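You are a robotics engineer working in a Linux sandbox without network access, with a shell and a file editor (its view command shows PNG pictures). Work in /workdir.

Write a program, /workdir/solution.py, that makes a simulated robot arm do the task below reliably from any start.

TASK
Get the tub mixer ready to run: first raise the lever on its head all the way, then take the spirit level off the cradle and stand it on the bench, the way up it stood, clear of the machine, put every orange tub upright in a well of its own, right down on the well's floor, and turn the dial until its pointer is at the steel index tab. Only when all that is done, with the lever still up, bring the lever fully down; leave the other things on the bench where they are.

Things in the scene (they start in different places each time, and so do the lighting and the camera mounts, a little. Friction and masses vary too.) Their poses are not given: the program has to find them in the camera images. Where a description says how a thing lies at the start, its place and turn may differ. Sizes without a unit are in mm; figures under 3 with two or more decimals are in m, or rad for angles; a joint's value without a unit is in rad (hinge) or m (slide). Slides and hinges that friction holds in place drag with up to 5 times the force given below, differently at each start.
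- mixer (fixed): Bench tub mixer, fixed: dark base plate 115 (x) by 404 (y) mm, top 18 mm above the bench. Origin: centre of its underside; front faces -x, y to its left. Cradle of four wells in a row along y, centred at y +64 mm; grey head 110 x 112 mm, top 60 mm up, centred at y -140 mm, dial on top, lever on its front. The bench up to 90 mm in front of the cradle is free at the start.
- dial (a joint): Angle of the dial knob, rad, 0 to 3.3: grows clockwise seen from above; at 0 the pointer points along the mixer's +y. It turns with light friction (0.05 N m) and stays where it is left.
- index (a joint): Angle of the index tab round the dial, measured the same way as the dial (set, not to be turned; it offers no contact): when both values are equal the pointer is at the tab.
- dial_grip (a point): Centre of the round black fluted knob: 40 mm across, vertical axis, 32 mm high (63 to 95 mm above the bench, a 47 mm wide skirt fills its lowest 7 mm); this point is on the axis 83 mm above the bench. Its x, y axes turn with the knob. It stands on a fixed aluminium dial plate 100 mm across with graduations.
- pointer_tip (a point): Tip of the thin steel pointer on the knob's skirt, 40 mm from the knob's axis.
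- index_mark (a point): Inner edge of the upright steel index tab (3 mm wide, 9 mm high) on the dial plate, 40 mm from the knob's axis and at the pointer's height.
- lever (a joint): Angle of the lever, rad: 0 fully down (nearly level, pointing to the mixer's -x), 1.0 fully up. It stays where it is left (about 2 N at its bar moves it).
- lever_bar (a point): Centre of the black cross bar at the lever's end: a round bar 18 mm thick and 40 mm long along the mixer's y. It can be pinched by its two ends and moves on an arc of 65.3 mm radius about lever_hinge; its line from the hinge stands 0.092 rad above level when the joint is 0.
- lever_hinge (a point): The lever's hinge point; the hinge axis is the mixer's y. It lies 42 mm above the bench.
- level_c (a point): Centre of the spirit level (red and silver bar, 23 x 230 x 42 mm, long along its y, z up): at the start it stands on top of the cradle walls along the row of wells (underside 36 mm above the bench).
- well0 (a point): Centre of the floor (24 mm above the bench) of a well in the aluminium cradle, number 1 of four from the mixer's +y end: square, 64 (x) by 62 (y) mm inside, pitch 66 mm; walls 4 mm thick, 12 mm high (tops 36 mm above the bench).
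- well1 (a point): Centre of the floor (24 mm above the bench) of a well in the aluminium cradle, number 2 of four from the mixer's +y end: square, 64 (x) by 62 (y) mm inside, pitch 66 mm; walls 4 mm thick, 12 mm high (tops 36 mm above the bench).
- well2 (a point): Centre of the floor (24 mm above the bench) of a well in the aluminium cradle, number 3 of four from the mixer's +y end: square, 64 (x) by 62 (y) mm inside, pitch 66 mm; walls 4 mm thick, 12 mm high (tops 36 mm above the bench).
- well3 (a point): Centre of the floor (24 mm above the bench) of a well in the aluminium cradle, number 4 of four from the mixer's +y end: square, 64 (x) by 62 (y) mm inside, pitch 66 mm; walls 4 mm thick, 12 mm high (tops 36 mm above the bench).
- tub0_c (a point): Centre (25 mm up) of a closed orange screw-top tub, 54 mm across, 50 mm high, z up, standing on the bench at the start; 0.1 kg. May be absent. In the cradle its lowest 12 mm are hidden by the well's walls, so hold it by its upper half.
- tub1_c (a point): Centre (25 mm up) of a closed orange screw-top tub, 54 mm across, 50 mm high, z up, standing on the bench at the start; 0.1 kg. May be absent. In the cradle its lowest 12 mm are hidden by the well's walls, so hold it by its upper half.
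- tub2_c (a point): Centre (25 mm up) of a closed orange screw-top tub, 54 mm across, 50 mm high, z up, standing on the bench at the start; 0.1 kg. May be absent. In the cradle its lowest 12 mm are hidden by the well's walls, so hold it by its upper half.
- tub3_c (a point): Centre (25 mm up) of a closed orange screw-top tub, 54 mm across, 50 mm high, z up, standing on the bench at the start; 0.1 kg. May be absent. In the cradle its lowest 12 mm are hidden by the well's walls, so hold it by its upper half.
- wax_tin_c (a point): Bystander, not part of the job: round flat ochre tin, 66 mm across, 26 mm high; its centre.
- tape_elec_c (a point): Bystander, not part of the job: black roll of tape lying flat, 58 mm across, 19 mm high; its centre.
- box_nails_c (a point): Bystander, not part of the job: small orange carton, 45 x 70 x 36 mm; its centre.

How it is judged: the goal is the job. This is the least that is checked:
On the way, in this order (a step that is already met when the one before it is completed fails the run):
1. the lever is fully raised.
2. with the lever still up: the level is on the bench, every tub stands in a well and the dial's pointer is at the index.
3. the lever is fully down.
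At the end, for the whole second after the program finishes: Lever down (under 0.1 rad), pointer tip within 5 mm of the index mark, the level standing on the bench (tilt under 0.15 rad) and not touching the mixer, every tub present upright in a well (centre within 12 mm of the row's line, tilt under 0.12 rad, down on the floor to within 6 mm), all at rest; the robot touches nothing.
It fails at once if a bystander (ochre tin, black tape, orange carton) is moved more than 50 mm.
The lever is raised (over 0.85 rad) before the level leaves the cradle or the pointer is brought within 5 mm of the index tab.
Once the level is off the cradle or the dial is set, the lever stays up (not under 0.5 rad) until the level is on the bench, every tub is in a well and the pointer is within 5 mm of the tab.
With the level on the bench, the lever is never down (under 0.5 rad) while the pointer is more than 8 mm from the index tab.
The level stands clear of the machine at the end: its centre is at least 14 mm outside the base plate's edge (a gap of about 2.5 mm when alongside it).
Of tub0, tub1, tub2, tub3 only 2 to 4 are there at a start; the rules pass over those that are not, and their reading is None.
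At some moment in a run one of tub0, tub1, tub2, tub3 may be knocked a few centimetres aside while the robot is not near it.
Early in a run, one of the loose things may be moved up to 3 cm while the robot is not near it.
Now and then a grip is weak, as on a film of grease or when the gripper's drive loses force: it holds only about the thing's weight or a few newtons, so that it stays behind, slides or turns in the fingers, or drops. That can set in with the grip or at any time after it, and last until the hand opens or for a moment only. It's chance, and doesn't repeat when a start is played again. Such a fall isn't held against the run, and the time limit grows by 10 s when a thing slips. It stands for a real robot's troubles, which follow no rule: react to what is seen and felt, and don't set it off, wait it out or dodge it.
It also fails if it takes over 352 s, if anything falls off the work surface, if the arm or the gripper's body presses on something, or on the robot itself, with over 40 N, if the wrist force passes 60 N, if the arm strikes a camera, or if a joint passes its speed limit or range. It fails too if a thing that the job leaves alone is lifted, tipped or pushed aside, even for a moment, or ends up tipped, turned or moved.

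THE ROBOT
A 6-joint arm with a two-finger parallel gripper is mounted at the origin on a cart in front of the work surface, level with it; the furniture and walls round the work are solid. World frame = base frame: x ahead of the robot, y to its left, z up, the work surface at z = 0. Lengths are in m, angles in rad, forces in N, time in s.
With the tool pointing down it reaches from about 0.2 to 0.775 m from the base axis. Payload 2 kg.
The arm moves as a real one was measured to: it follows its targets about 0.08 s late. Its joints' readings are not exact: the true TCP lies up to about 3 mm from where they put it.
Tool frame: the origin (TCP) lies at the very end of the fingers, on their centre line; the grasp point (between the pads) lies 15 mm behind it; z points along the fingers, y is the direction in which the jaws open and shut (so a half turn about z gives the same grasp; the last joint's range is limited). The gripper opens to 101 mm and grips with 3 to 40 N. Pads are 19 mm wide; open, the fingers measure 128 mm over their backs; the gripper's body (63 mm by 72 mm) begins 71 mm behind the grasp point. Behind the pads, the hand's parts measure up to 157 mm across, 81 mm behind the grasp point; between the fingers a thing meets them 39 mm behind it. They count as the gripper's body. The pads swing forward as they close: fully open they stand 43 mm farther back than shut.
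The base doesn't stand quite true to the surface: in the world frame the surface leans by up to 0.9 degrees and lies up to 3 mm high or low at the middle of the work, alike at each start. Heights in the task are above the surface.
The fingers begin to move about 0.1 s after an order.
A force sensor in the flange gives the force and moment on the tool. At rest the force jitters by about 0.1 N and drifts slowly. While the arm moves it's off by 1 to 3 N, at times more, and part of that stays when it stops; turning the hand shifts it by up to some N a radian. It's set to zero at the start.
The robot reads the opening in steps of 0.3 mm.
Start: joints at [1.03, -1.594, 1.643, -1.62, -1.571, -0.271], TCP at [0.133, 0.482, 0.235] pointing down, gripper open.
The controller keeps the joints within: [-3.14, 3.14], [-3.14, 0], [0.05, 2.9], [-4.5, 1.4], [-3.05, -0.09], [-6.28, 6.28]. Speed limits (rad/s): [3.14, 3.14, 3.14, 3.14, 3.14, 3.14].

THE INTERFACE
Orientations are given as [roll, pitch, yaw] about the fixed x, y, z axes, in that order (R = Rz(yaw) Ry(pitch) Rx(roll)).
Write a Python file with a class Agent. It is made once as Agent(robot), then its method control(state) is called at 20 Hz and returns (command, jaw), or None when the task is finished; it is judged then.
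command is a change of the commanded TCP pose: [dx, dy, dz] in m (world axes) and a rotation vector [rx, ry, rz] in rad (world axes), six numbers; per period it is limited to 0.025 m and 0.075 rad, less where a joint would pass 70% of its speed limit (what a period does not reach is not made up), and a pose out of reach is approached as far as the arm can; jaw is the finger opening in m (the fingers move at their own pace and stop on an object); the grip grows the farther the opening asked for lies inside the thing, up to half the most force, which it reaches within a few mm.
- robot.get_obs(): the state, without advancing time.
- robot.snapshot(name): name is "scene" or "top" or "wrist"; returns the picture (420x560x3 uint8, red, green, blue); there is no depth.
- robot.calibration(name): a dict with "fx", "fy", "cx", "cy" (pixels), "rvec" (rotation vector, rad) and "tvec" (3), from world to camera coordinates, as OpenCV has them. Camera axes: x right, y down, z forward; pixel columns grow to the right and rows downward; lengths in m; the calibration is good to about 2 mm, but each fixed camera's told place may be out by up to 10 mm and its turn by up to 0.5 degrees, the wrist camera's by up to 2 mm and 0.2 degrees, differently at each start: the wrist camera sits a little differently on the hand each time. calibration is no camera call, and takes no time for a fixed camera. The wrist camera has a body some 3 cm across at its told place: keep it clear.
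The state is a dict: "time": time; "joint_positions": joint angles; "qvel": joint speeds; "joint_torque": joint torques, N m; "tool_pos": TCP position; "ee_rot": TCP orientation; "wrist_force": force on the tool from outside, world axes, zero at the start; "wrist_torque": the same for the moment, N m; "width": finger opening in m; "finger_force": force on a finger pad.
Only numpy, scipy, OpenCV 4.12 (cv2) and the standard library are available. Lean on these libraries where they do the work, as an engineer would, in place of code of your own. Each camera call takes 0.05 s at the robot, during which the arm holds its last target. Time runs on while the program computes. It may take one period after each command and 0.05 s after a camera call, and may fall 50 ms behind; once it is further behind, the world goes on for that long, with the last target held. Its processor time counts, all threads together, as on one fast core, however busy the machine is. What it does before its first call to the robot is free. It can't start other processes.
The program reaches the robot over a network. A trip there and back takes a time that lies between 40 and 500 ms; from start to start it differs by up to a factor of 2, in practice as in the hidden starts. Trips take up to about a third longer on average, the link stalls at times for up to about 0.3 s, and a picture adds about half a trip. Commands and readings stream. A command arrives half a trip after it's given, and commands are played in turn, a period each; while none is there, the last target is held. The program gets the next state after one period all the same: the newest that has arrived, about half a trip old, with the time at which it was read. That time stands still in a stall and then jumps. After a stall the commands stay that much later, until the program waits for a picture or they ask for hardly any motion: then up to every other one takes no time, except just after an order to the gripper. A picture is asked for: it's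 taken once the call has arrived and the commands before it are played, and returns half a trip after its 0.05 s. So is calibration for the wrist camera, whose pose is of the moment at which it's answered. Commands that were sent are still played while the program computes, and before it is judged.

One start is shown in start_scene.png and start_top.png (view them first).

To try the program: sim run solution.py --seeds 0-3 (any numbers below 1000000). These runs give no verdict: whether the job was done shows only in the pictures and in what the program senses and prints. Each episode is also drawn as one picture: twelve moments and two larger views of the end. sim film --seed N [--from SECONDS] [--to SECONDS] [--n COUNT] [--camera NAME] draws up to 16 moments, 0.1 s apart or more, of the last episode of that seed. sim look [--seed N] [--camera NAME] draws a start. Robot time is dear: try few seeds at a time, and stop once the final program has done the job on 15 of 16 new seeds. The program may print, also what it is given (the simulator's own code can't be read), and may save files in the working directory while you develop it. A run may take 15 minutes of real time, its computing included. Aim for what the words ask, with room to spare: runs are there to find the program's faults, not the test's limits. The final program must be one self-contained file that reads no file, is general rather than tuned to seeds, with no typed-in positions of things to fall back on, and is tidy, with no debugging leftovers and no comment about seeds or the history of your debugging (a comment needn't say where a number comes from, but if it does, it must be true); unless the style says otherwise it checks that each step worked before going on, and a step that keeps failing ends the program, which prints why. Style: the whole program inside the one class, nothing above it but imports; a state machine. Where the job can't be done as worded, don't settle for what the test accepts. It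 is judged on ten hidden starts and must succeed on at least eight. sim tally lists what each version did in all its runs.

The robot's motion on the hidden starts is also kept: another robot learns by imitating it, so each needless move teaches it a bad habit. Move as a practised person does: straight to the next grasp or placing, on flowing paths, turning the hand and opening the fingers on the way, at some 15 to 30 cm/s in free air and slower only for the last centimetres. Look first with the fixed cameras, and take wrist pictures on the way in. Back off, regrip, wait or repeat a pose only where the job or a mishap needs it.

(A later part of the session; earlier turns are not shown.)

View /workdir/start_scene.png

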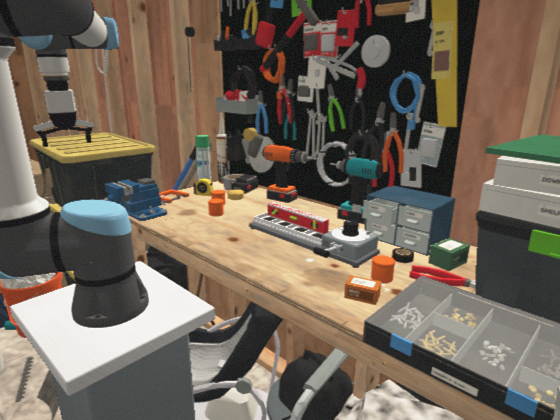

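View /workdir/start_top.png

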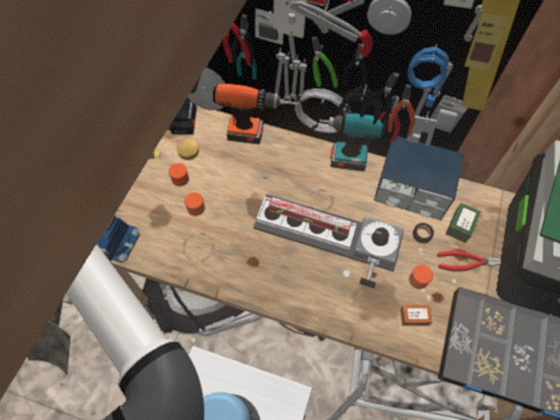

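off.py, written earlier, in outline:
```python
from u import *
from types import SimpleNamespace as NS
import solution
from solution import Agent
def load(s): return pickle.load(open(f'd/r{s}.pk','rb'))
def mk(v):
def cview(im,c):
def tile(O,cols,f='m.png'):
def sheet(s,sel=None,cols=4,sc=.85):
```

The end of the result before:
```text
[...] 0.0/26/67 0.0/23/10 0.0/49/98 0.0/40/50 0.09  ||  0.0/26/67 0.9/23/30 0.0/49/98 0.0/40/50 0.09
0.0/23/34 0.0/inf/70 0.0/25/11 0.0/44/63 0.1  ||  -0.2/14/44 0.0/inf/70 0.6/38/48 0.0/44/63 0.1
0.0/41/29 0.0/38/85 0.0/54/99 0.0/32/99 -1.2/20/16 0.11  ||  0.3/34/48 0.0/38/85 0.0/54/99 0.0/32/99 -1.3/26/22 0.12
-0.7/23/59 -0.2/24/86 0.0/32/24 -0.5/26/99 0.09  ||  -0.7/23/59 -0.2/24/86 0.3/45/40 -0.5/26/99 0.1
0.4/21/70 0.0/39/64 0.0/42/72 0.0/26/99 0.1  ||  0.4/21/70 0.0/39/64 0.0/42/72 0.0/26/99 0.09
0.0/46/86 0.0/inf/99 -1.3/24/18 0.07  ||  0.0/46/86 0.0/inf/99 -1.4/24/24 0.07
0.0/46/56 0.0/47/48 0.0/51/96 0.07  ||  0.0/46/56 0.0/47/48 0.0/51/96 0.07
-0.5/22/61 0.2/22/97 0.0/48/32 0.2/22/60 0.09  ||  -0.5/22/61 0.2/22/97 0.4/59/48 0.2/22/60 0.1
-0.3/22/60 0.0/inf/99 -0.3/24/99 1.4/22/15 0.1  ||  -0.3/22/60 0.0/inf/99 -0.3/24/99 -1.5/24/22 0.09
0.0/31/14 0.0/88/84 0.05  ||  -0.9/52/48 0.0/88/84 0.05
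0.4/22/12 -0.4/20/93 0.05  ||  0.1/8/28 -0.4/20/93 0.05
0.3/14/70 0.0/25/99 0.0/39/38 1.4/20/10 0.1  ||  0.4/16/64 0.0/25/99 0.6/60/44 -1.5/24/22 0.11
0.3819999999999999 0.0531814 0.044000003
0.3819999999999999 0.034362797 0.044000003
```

```bash
cd /workdir && sim run solution.py --seeds 2014; sim run solution.py --seeds 6; sim tally | tail -2; cat ends.py; awk 'length>112' solution.py
```

```text
seed 2014: ran (57.62 s, 0.52 s of it while the program computed)
  peaks (forces smoothed over 0.04 s; joint_speed as a share of its limit): {'wrist_N': 17.98, 'joint_speed': 0.43}
seed 2014 drawn, picture: /workdir/pics/film_102_2014.png
1 run
seed 6: ran (53.0 s, 0.44 s of it while the program computed)
  peaks (forces smoothed over 0.04 s; joint_speed as a share of its limit): {'wrist_N': 23.41, 'joint_speed': 0.44}
seed 6 drawn, picture: /workdir/pics/film_103_6.png
1 run
version 21, dev.py: 1 runs, on seeds 2014; peak wrist force 65 N, highest fall 0 mm, largest shift of a thing to be left alone 0 mm
version 22, solution.py as it stands: 2 runs, on seeds 6,2014; peak wrist force 23 N, highest fall 0 mm, largest shift of a thing to be left alone 0 mm
from off import *
import glob,sys
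for out,rng in(('m.png',range(2000,2008)),('m2.png',range(2008,2016))):
  O=[]
  for s in rng:
    a=cv2.imread(glob.glob(f'pics/film_*_{s}.png')[-1]); w=cv2.resize(a[675:,:600],(400,300),interpolation=cv2.INTER_AREA); t=cv2.resize(a[675+100:675+340,600+130:600+560],(538,300),interpolation=cv2.INTER_CUBIC)
    o=np.hstack([w,t]); cv2.putText(o,str(s),(300,24),0,.8,(255,255,0),2); O.append(o)
  tile(O,2,out)
```

View /workdir/pics/film_102_2014.png

```bash
cd /workdir && sim run solution.py --seeds 3000-3007
```

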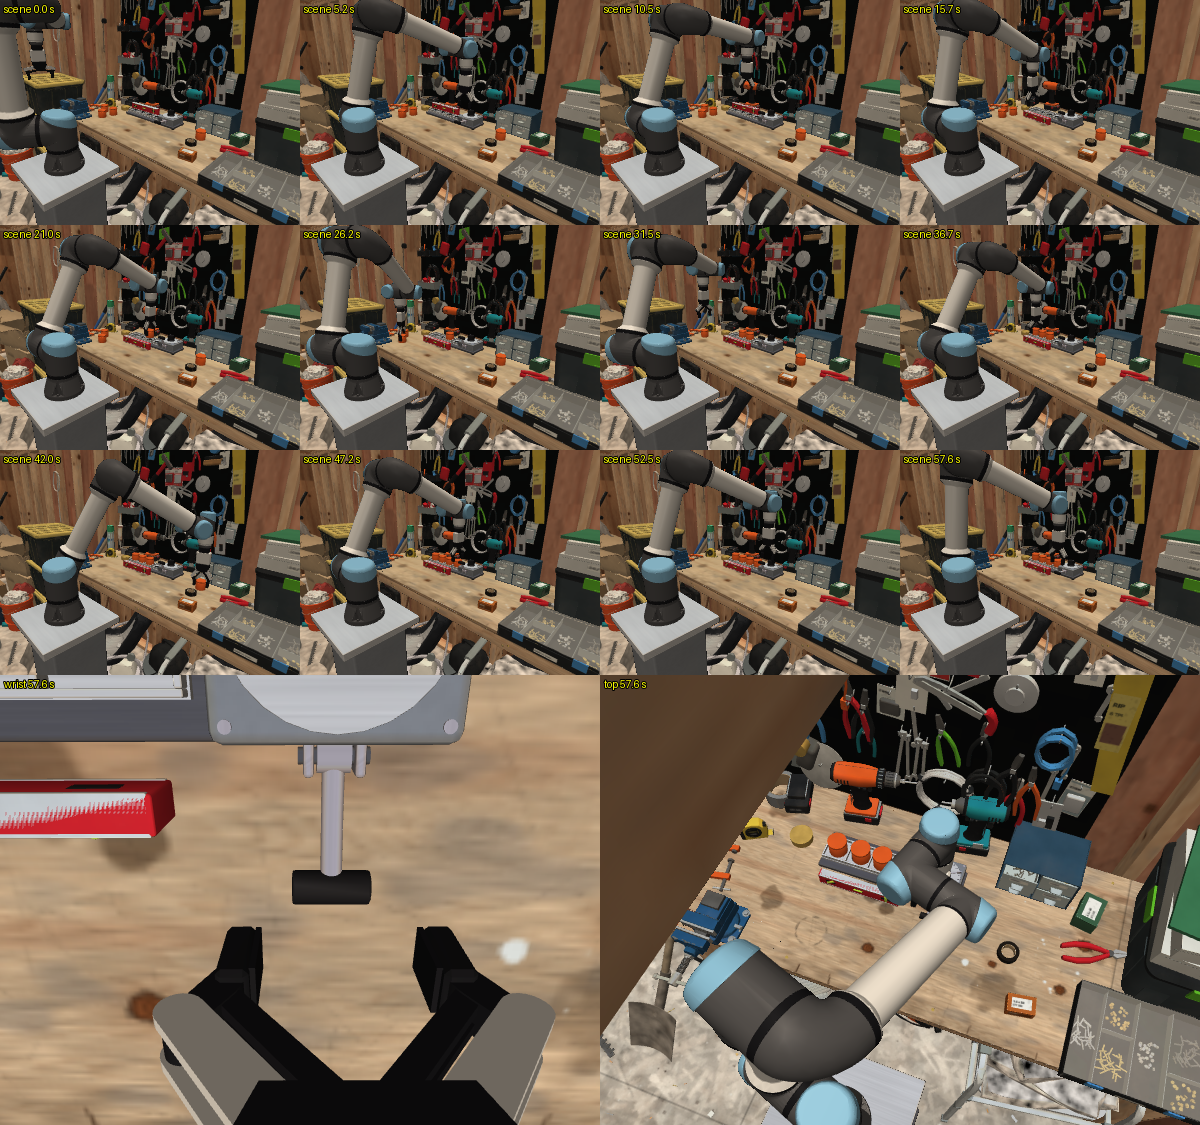

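```text
seed 3000: ran (42.28 s, 0.38 s of it while the program computed)
  peaks (forces smoothed over 0.04 s; joint_speed as a share of its limit): {'wrist_N': 16.9, 'joint_speed': 0.44}
seed 3001: ran (57.85 s, 0.63 s of it while the program computed)
  peaks (forces smoothed over 0.04 s; joint_speed as a share of its limit): {'wrist_N': 18.84, 'joint_speed': 0.45}
seed 3002: ran (41.61 s, 0.42 s of it while the program computed)
  peaks (forces smoothed over 0.04 s; joint_speed as a share of its limit): {'wrist_N': 15.31, 'joint_speed': 0.44}
seed 3003: ran (63.5 s, 0.58 s of it while the program computed)
  peaks (forces smoothed over 0.04 s; joint_speed as a share of its limit): {'wrist_N': 16.39, 'joint_speed': 0.43}
  printed:
    a tub slipped; trying again
seed 3004: ran (48.5 s, 0.47 s of it while the program computed)
  peaks (forces smoothed over 0.04 s; joint_speed as a share of its limit): {'wrist_N': 15.1, 'joint_speed': 0.44}
seed 3005: ran (48.22 s, 0.48 s of it while the program computed)
  peaks (forces smoothed over 0.04 s; joint_speed as a share of its limit): {'wrist_N': 16.16, 'joint_speed': 0.44}
seed 3006: ran (56.67 s, 0.58 s of it while the program computed)
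  peaks (forces smoothed over 0.04 s; joint_speed as a share of its limit): {'wrist_N': 14.2, 'joint_speed': 0.43}
seed 3007: ran (39.86 s, 0.47 s of it while the program computed)
  peaks (forces smoothed over 0.04 s; joint_speed as a share of its limit): {'wrist_N': 32.48, 'joint_speed': 0.43}
seed 3000 drawn, picture: /workdir/pics/film_111_3000.png
seed 3001 drawn, picture: /workdir/pics/film_111_3001.png
seed 3002 drawn, picture: /workdir/pics/film_111_3002.png
seed 3003 drawn, picture: /workdir/pics/film_111_3003.png
seed 3004 drawn, picture: /workdir/pics/film_111_3004.png
seed 3005 drawn, picture: /workdir/pics/film_111_3005.png
seed 3006 drawn, picture: /workdir/pics/film_111_3006.png
seed 3007 drawn, picture: /workdir/pics/film_111_3007.png
8 run
```

```bash
cd /workdir && sim run solution.py --seeds 3008-3015 | grep -v drawn; sed -i 's/range(2000,2008)/range(3000,3008)/; s/range(2008,2016)/range(3008,3016)/' ends.py; python3 ends.py; sim tally | tail -1
```

View /workdir/m.png

View /workdir/m2.png

```text
seed 3008: ran (50.98 s, 0.44 s of it while the program computed)
  peaks (forces smoothed over 0.04 s; joint_speed as a share of its limit): {'wrist_N': 14.51, 'joint_speed': 0.43}
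seed 3009: ran (47.25 s, 0.5 s of it while the program computed)
  peaks (forces smoothed over 0.04 s; joint_speed as a share of its limit): {'wrist_N': 18.07, 'joint_speed': 0.43}
seed 3010: ran (53.38 s, 0.47 s of it while the program computed)
  peaks (forces smoothed over 0.04 s; joint_speed as a share of its limit): {'wrist_N': 13.5, 'joint_speed': 0.44}
seed 3011: ran (49.88 s, 0.52 s of it while the program computed)
  peaks (forces smoothed over 0.04 s; joint_speed as a share of its limit): {'wrist_N': 17.25, 'joint_speed': 0.43}
seed 3012: ran (49.82 s, 0.42 s of it while the program computed)
  peaks (forces smoothed over 0.04 s; joint_speed as a share of its limit): {'wrist_N': 16.98, 'joint_speed': 0.43}
  printed:
    a tub slipped; trying again
seed 3013: ran (58.45 s, 0.57 s of it while the program computed)
  peaks (forces smoothed over 0.04 s; joint_speed as a share of its limit): {'wrist_N': 18.52, 'joint_speed': 0.44}
seed 3014: ran (49.88 s, 0.42 s of it while the program computed)
  peaks (forces smoothed over 0.04 s; joint_speed as a share of its limit): {'wrist_N': 28.46, 'joint_speed': 0.43}
seed 3015: ran (49.23 s, 0.48 s of it while the program computed)
  peaks (forces smoothed over 0.04 s; joint_speed as a share of its limit): {'wrist_N': 15.12, 'joint_speed': 0.43}
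  printed:
    a tub slipped; trying again
8 run
version 22, solution.py as it stands: 18 runs, on seeds 6,2014,3000-3015; peak wrist force 32 N, highest fall 0 mm, largest shift of a thing to be left alone 0 mm
```

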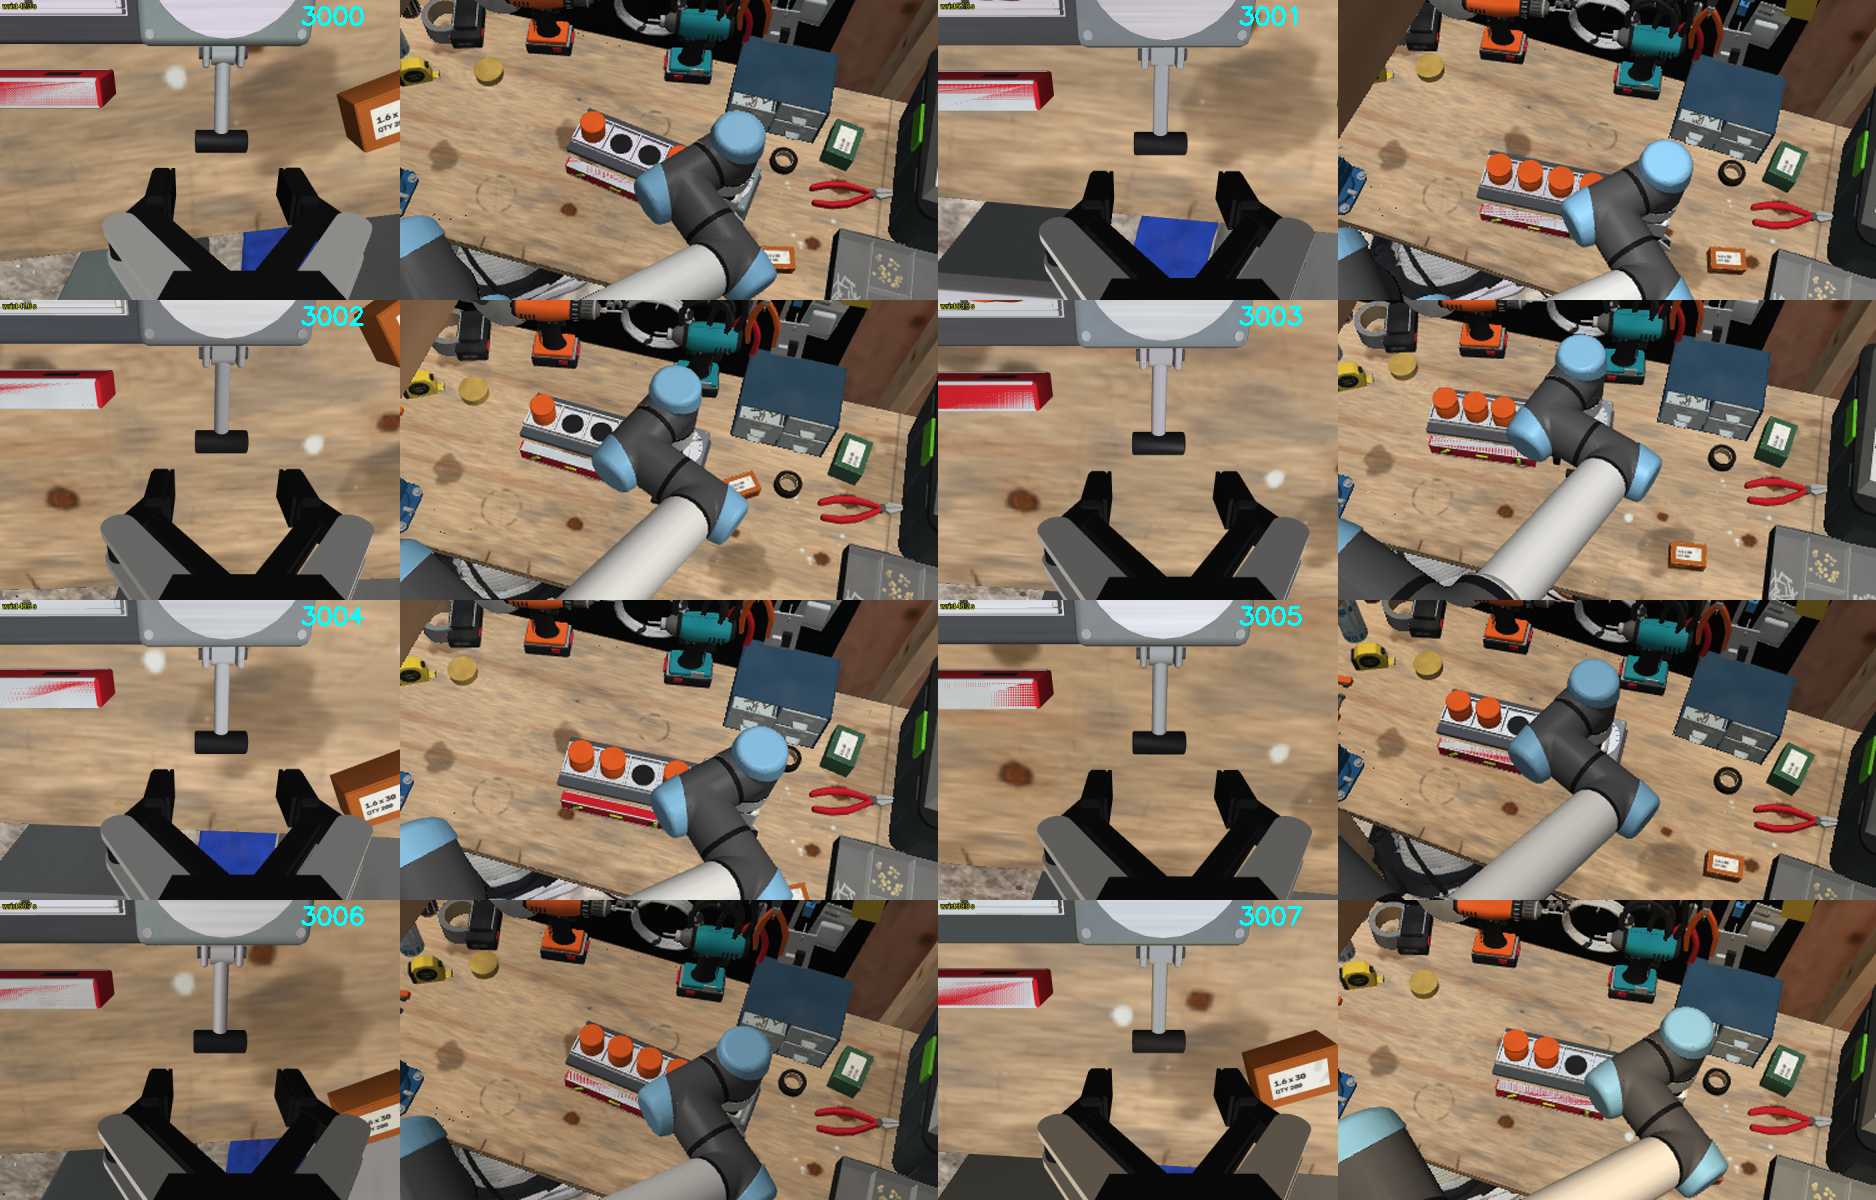

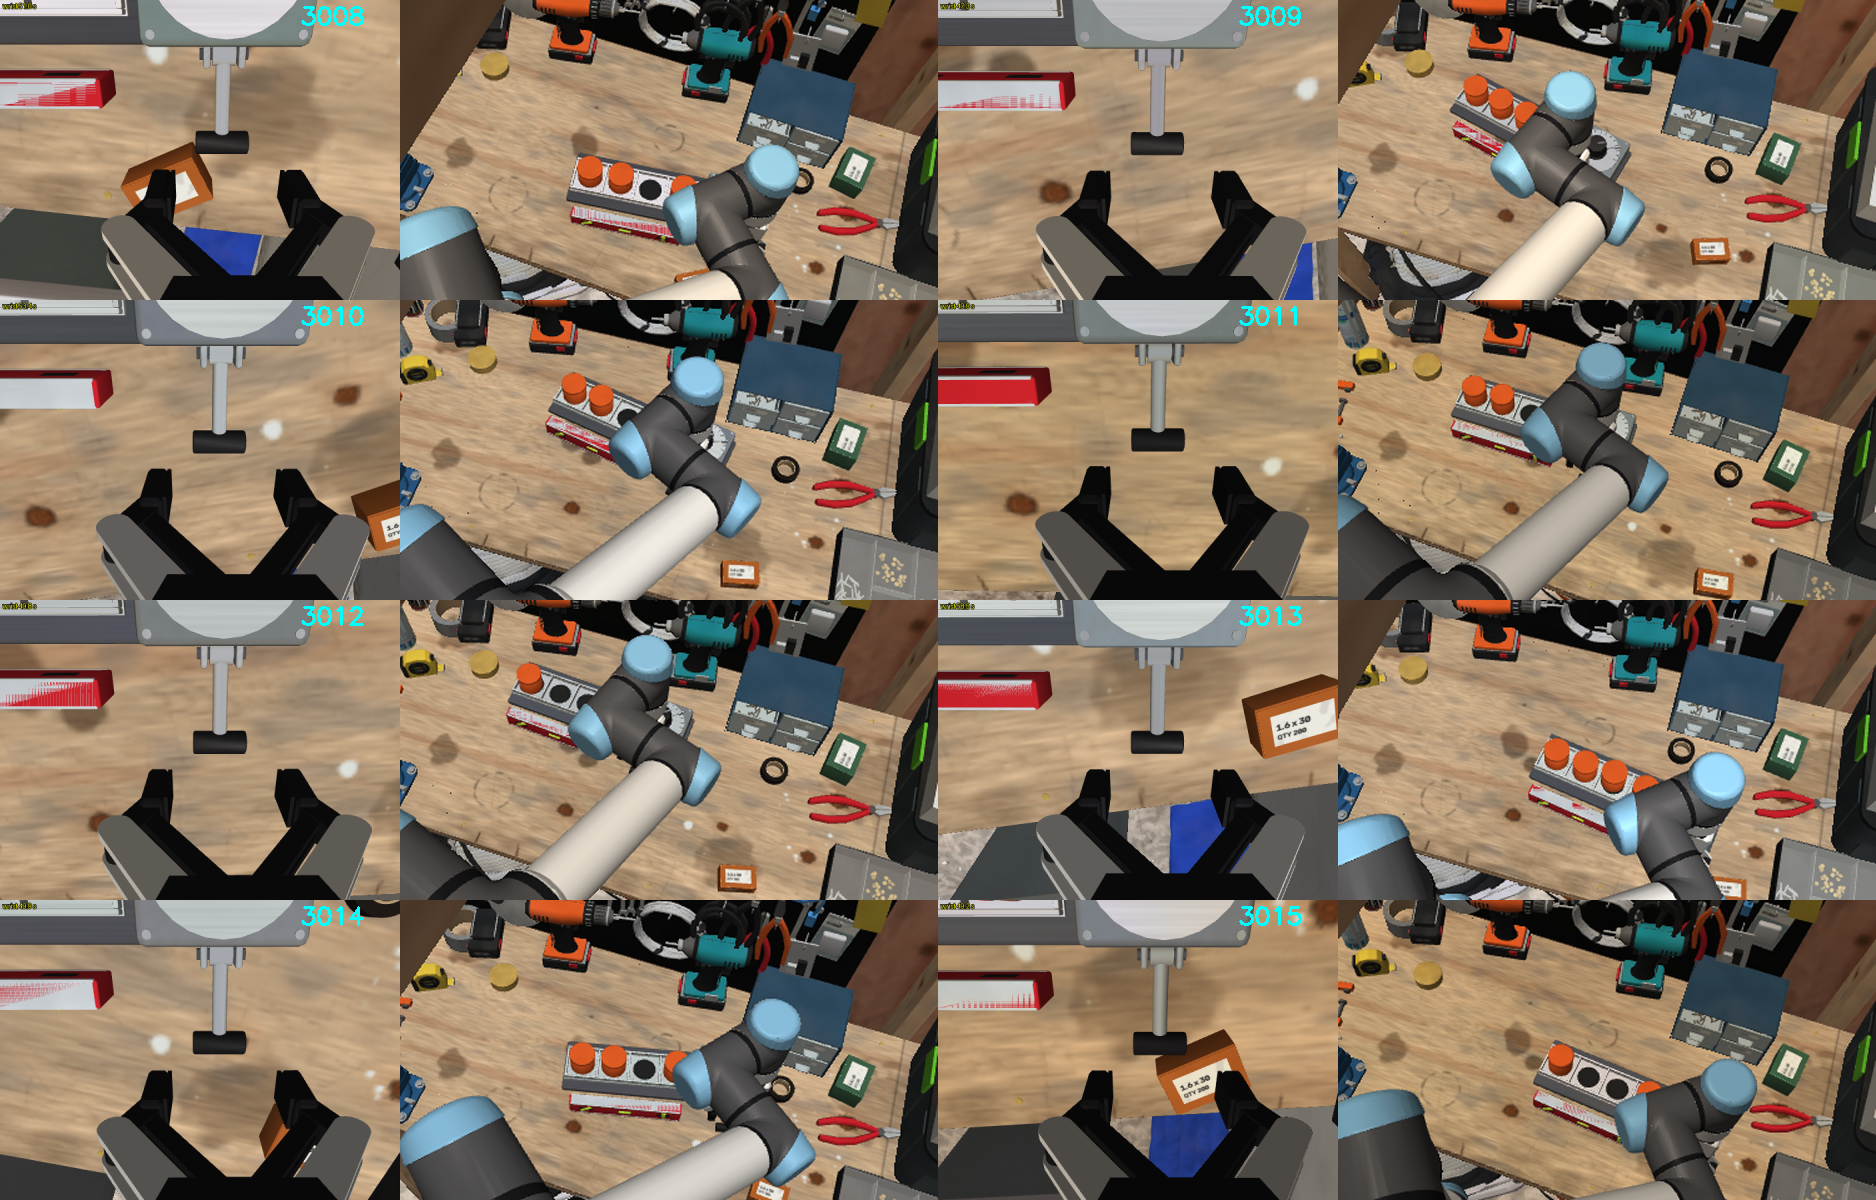

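```bash
cd /workdir && cat > fin.py <<'E'
import subprocess,cv2,numpy as np
from off import tile
T=[42.28,57.85,41.61,63.5,48.5,48.22,56.67,39.86,50.98,47.25,53.38,49.88,49.82,58.45,49.88,49.23]
O=[]
for i,t in enumerate(T):
    P=[]
    for cam,a in(('wrist',t-4.6),('scene',t-0.3)):
        o=subprocess.run(f'sim film --seed {3000+i} --from {a:.2f} --to {a+.1:.2f} --n 1 --camera {cam}',shell=True,capture_output=True,text=True).stdout
        P.append(cv2.imread(o.split('picture: ')[1].strip()))
    h,w=P[0].shape[:2]
    if i==0: print(h,w)
    w=int(h*4/3)
    a=cv2.resize(P[0][:h*3//5,w//4:w*17//20],(360,270),interpolation=cv2.INTER_AREA); b=cv2.resize(P[1][int(h*.42):int(h*.66),int(w*.38):int(w*.62)],(270,270),interpolation=cv2.INTER_CUBIC)
    o=np.hstack([a,b]); cv2.putText(o,str(3000+i),(4,24),0,.8,(255,255,0),2); O.append(o)
tile(O,3)
E
python3 fin.py; python3 -m pyflakes solution.py 2>&1 | head; grep -nE "seed|debug|open\(|pickle" solution.py
```

View /workdir/m.png

```text
450 1200
```

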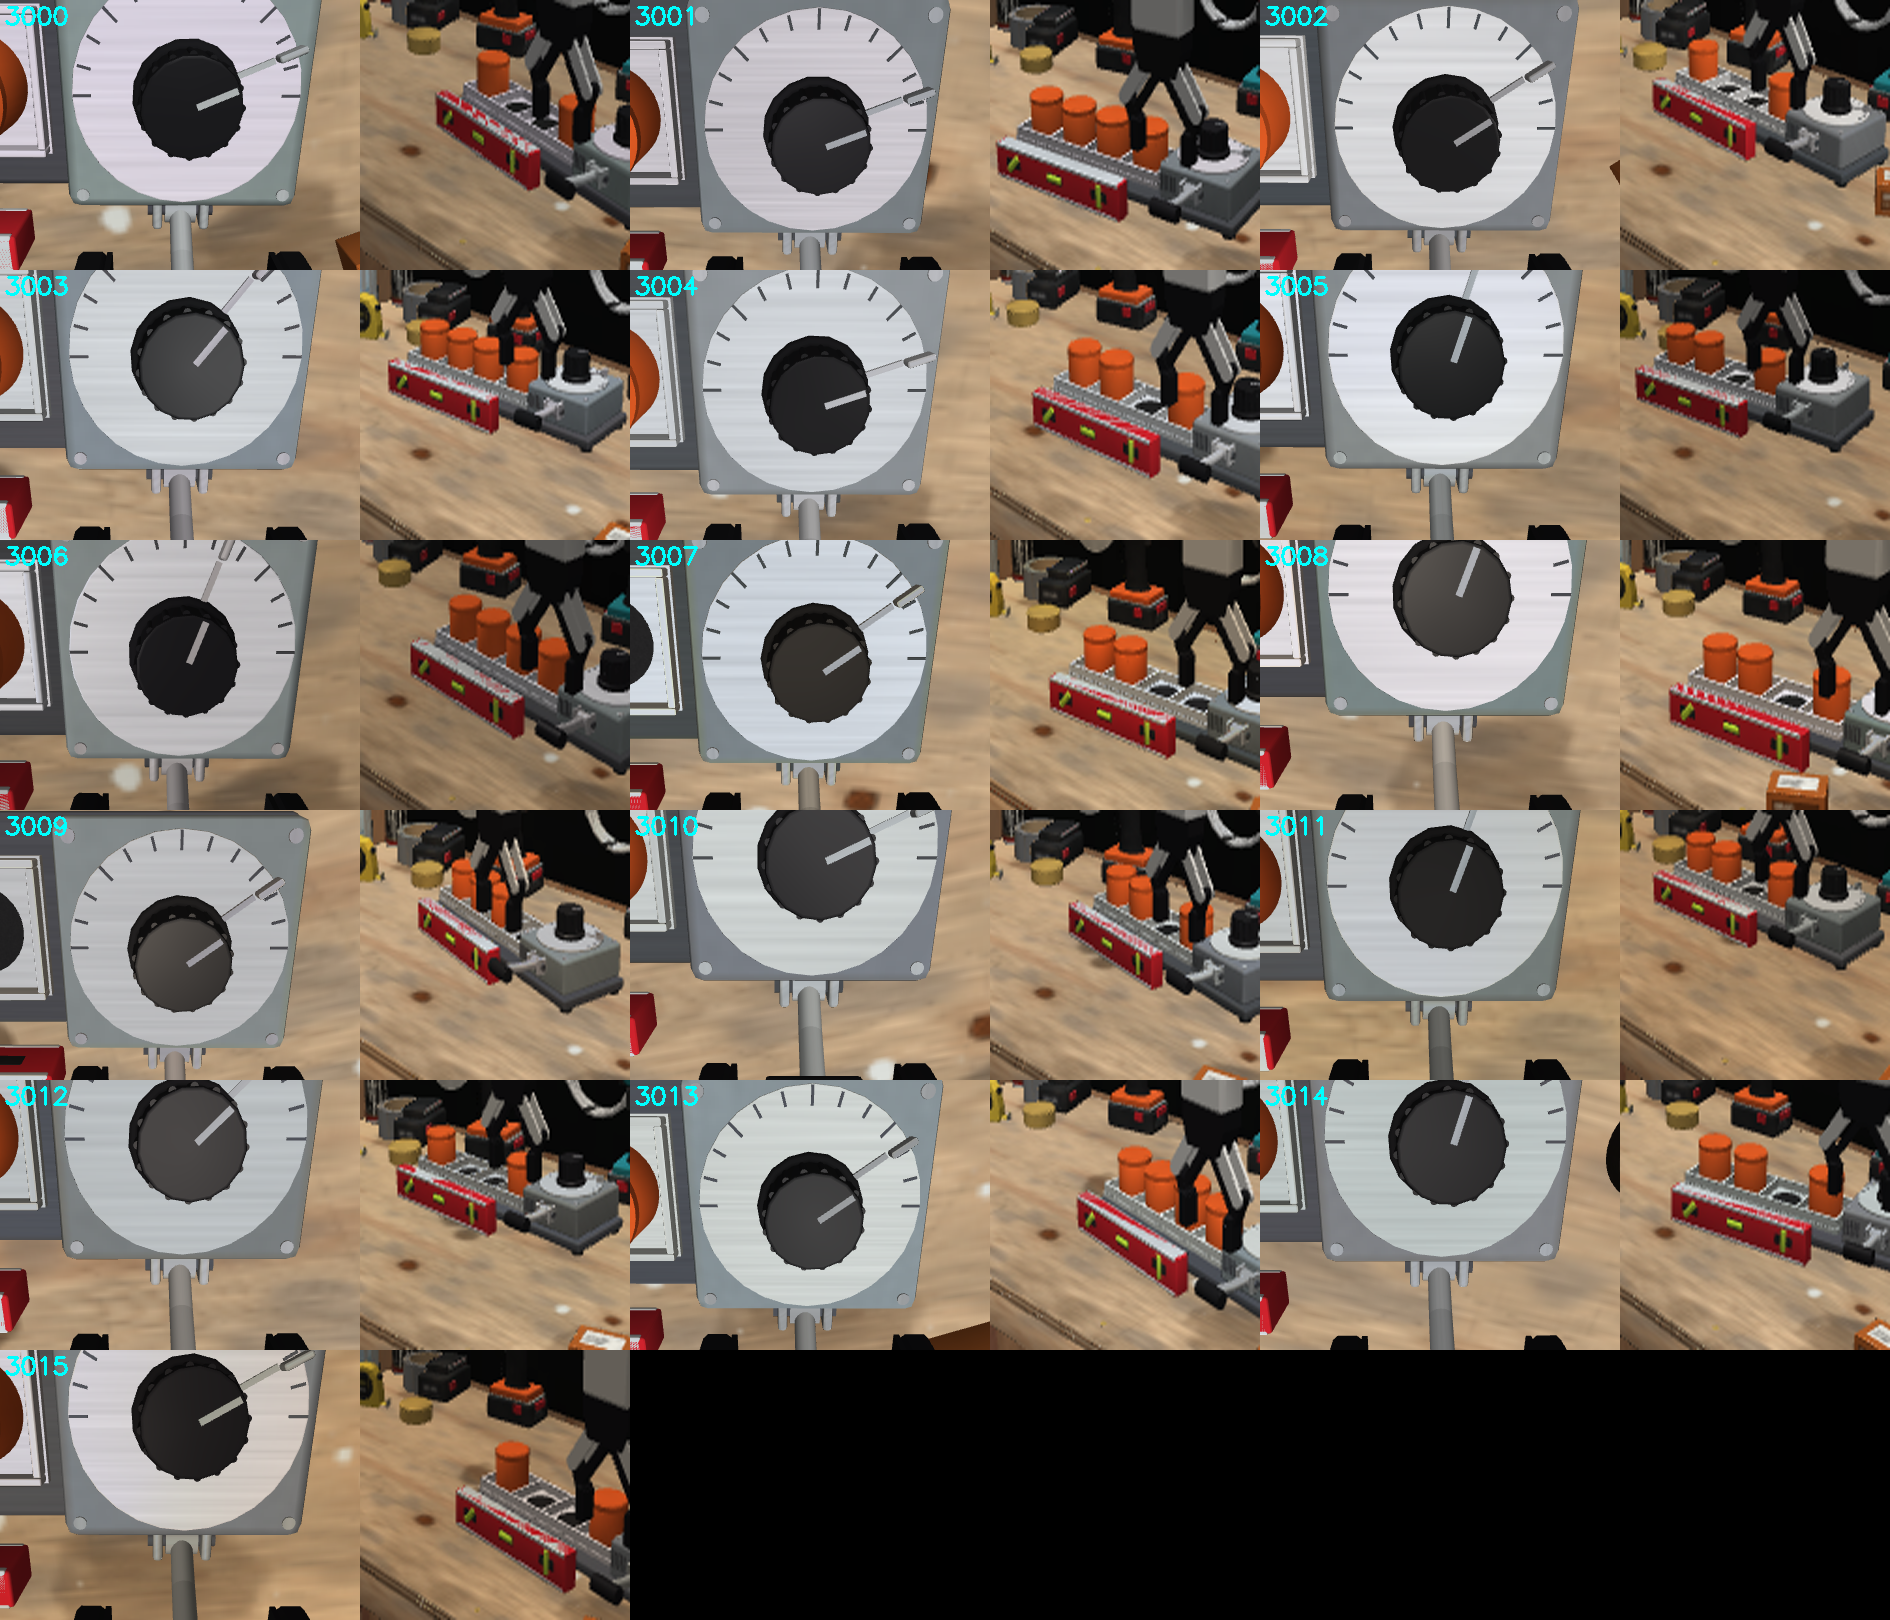

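```bash
cd /workdir && sed -i 's/^for i,t in enumerate(T):/for i,t in [(i,T[i]) for i in (5,8,10,11,12,14)]:/; s/t-4.6/t-5.7/' fin.py && python3 fin.py
```

View /workdir/m.png

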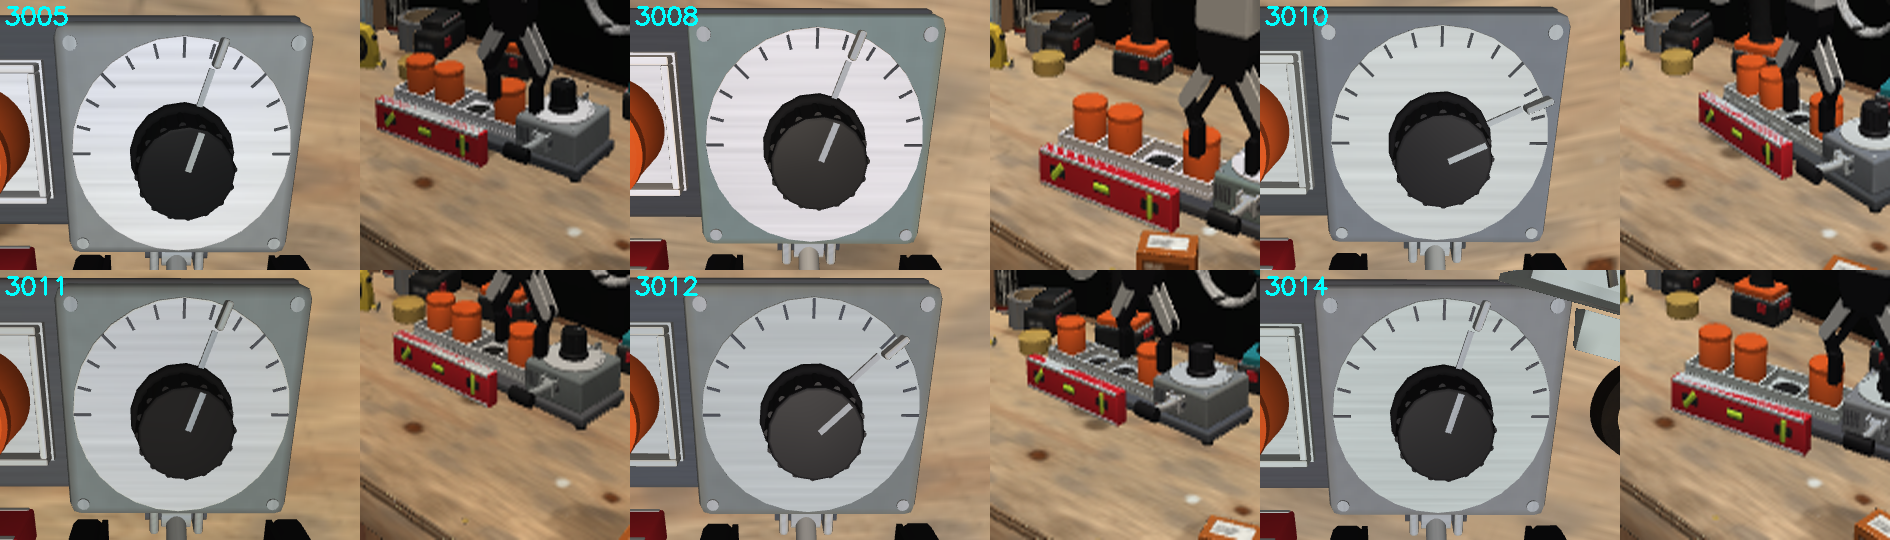

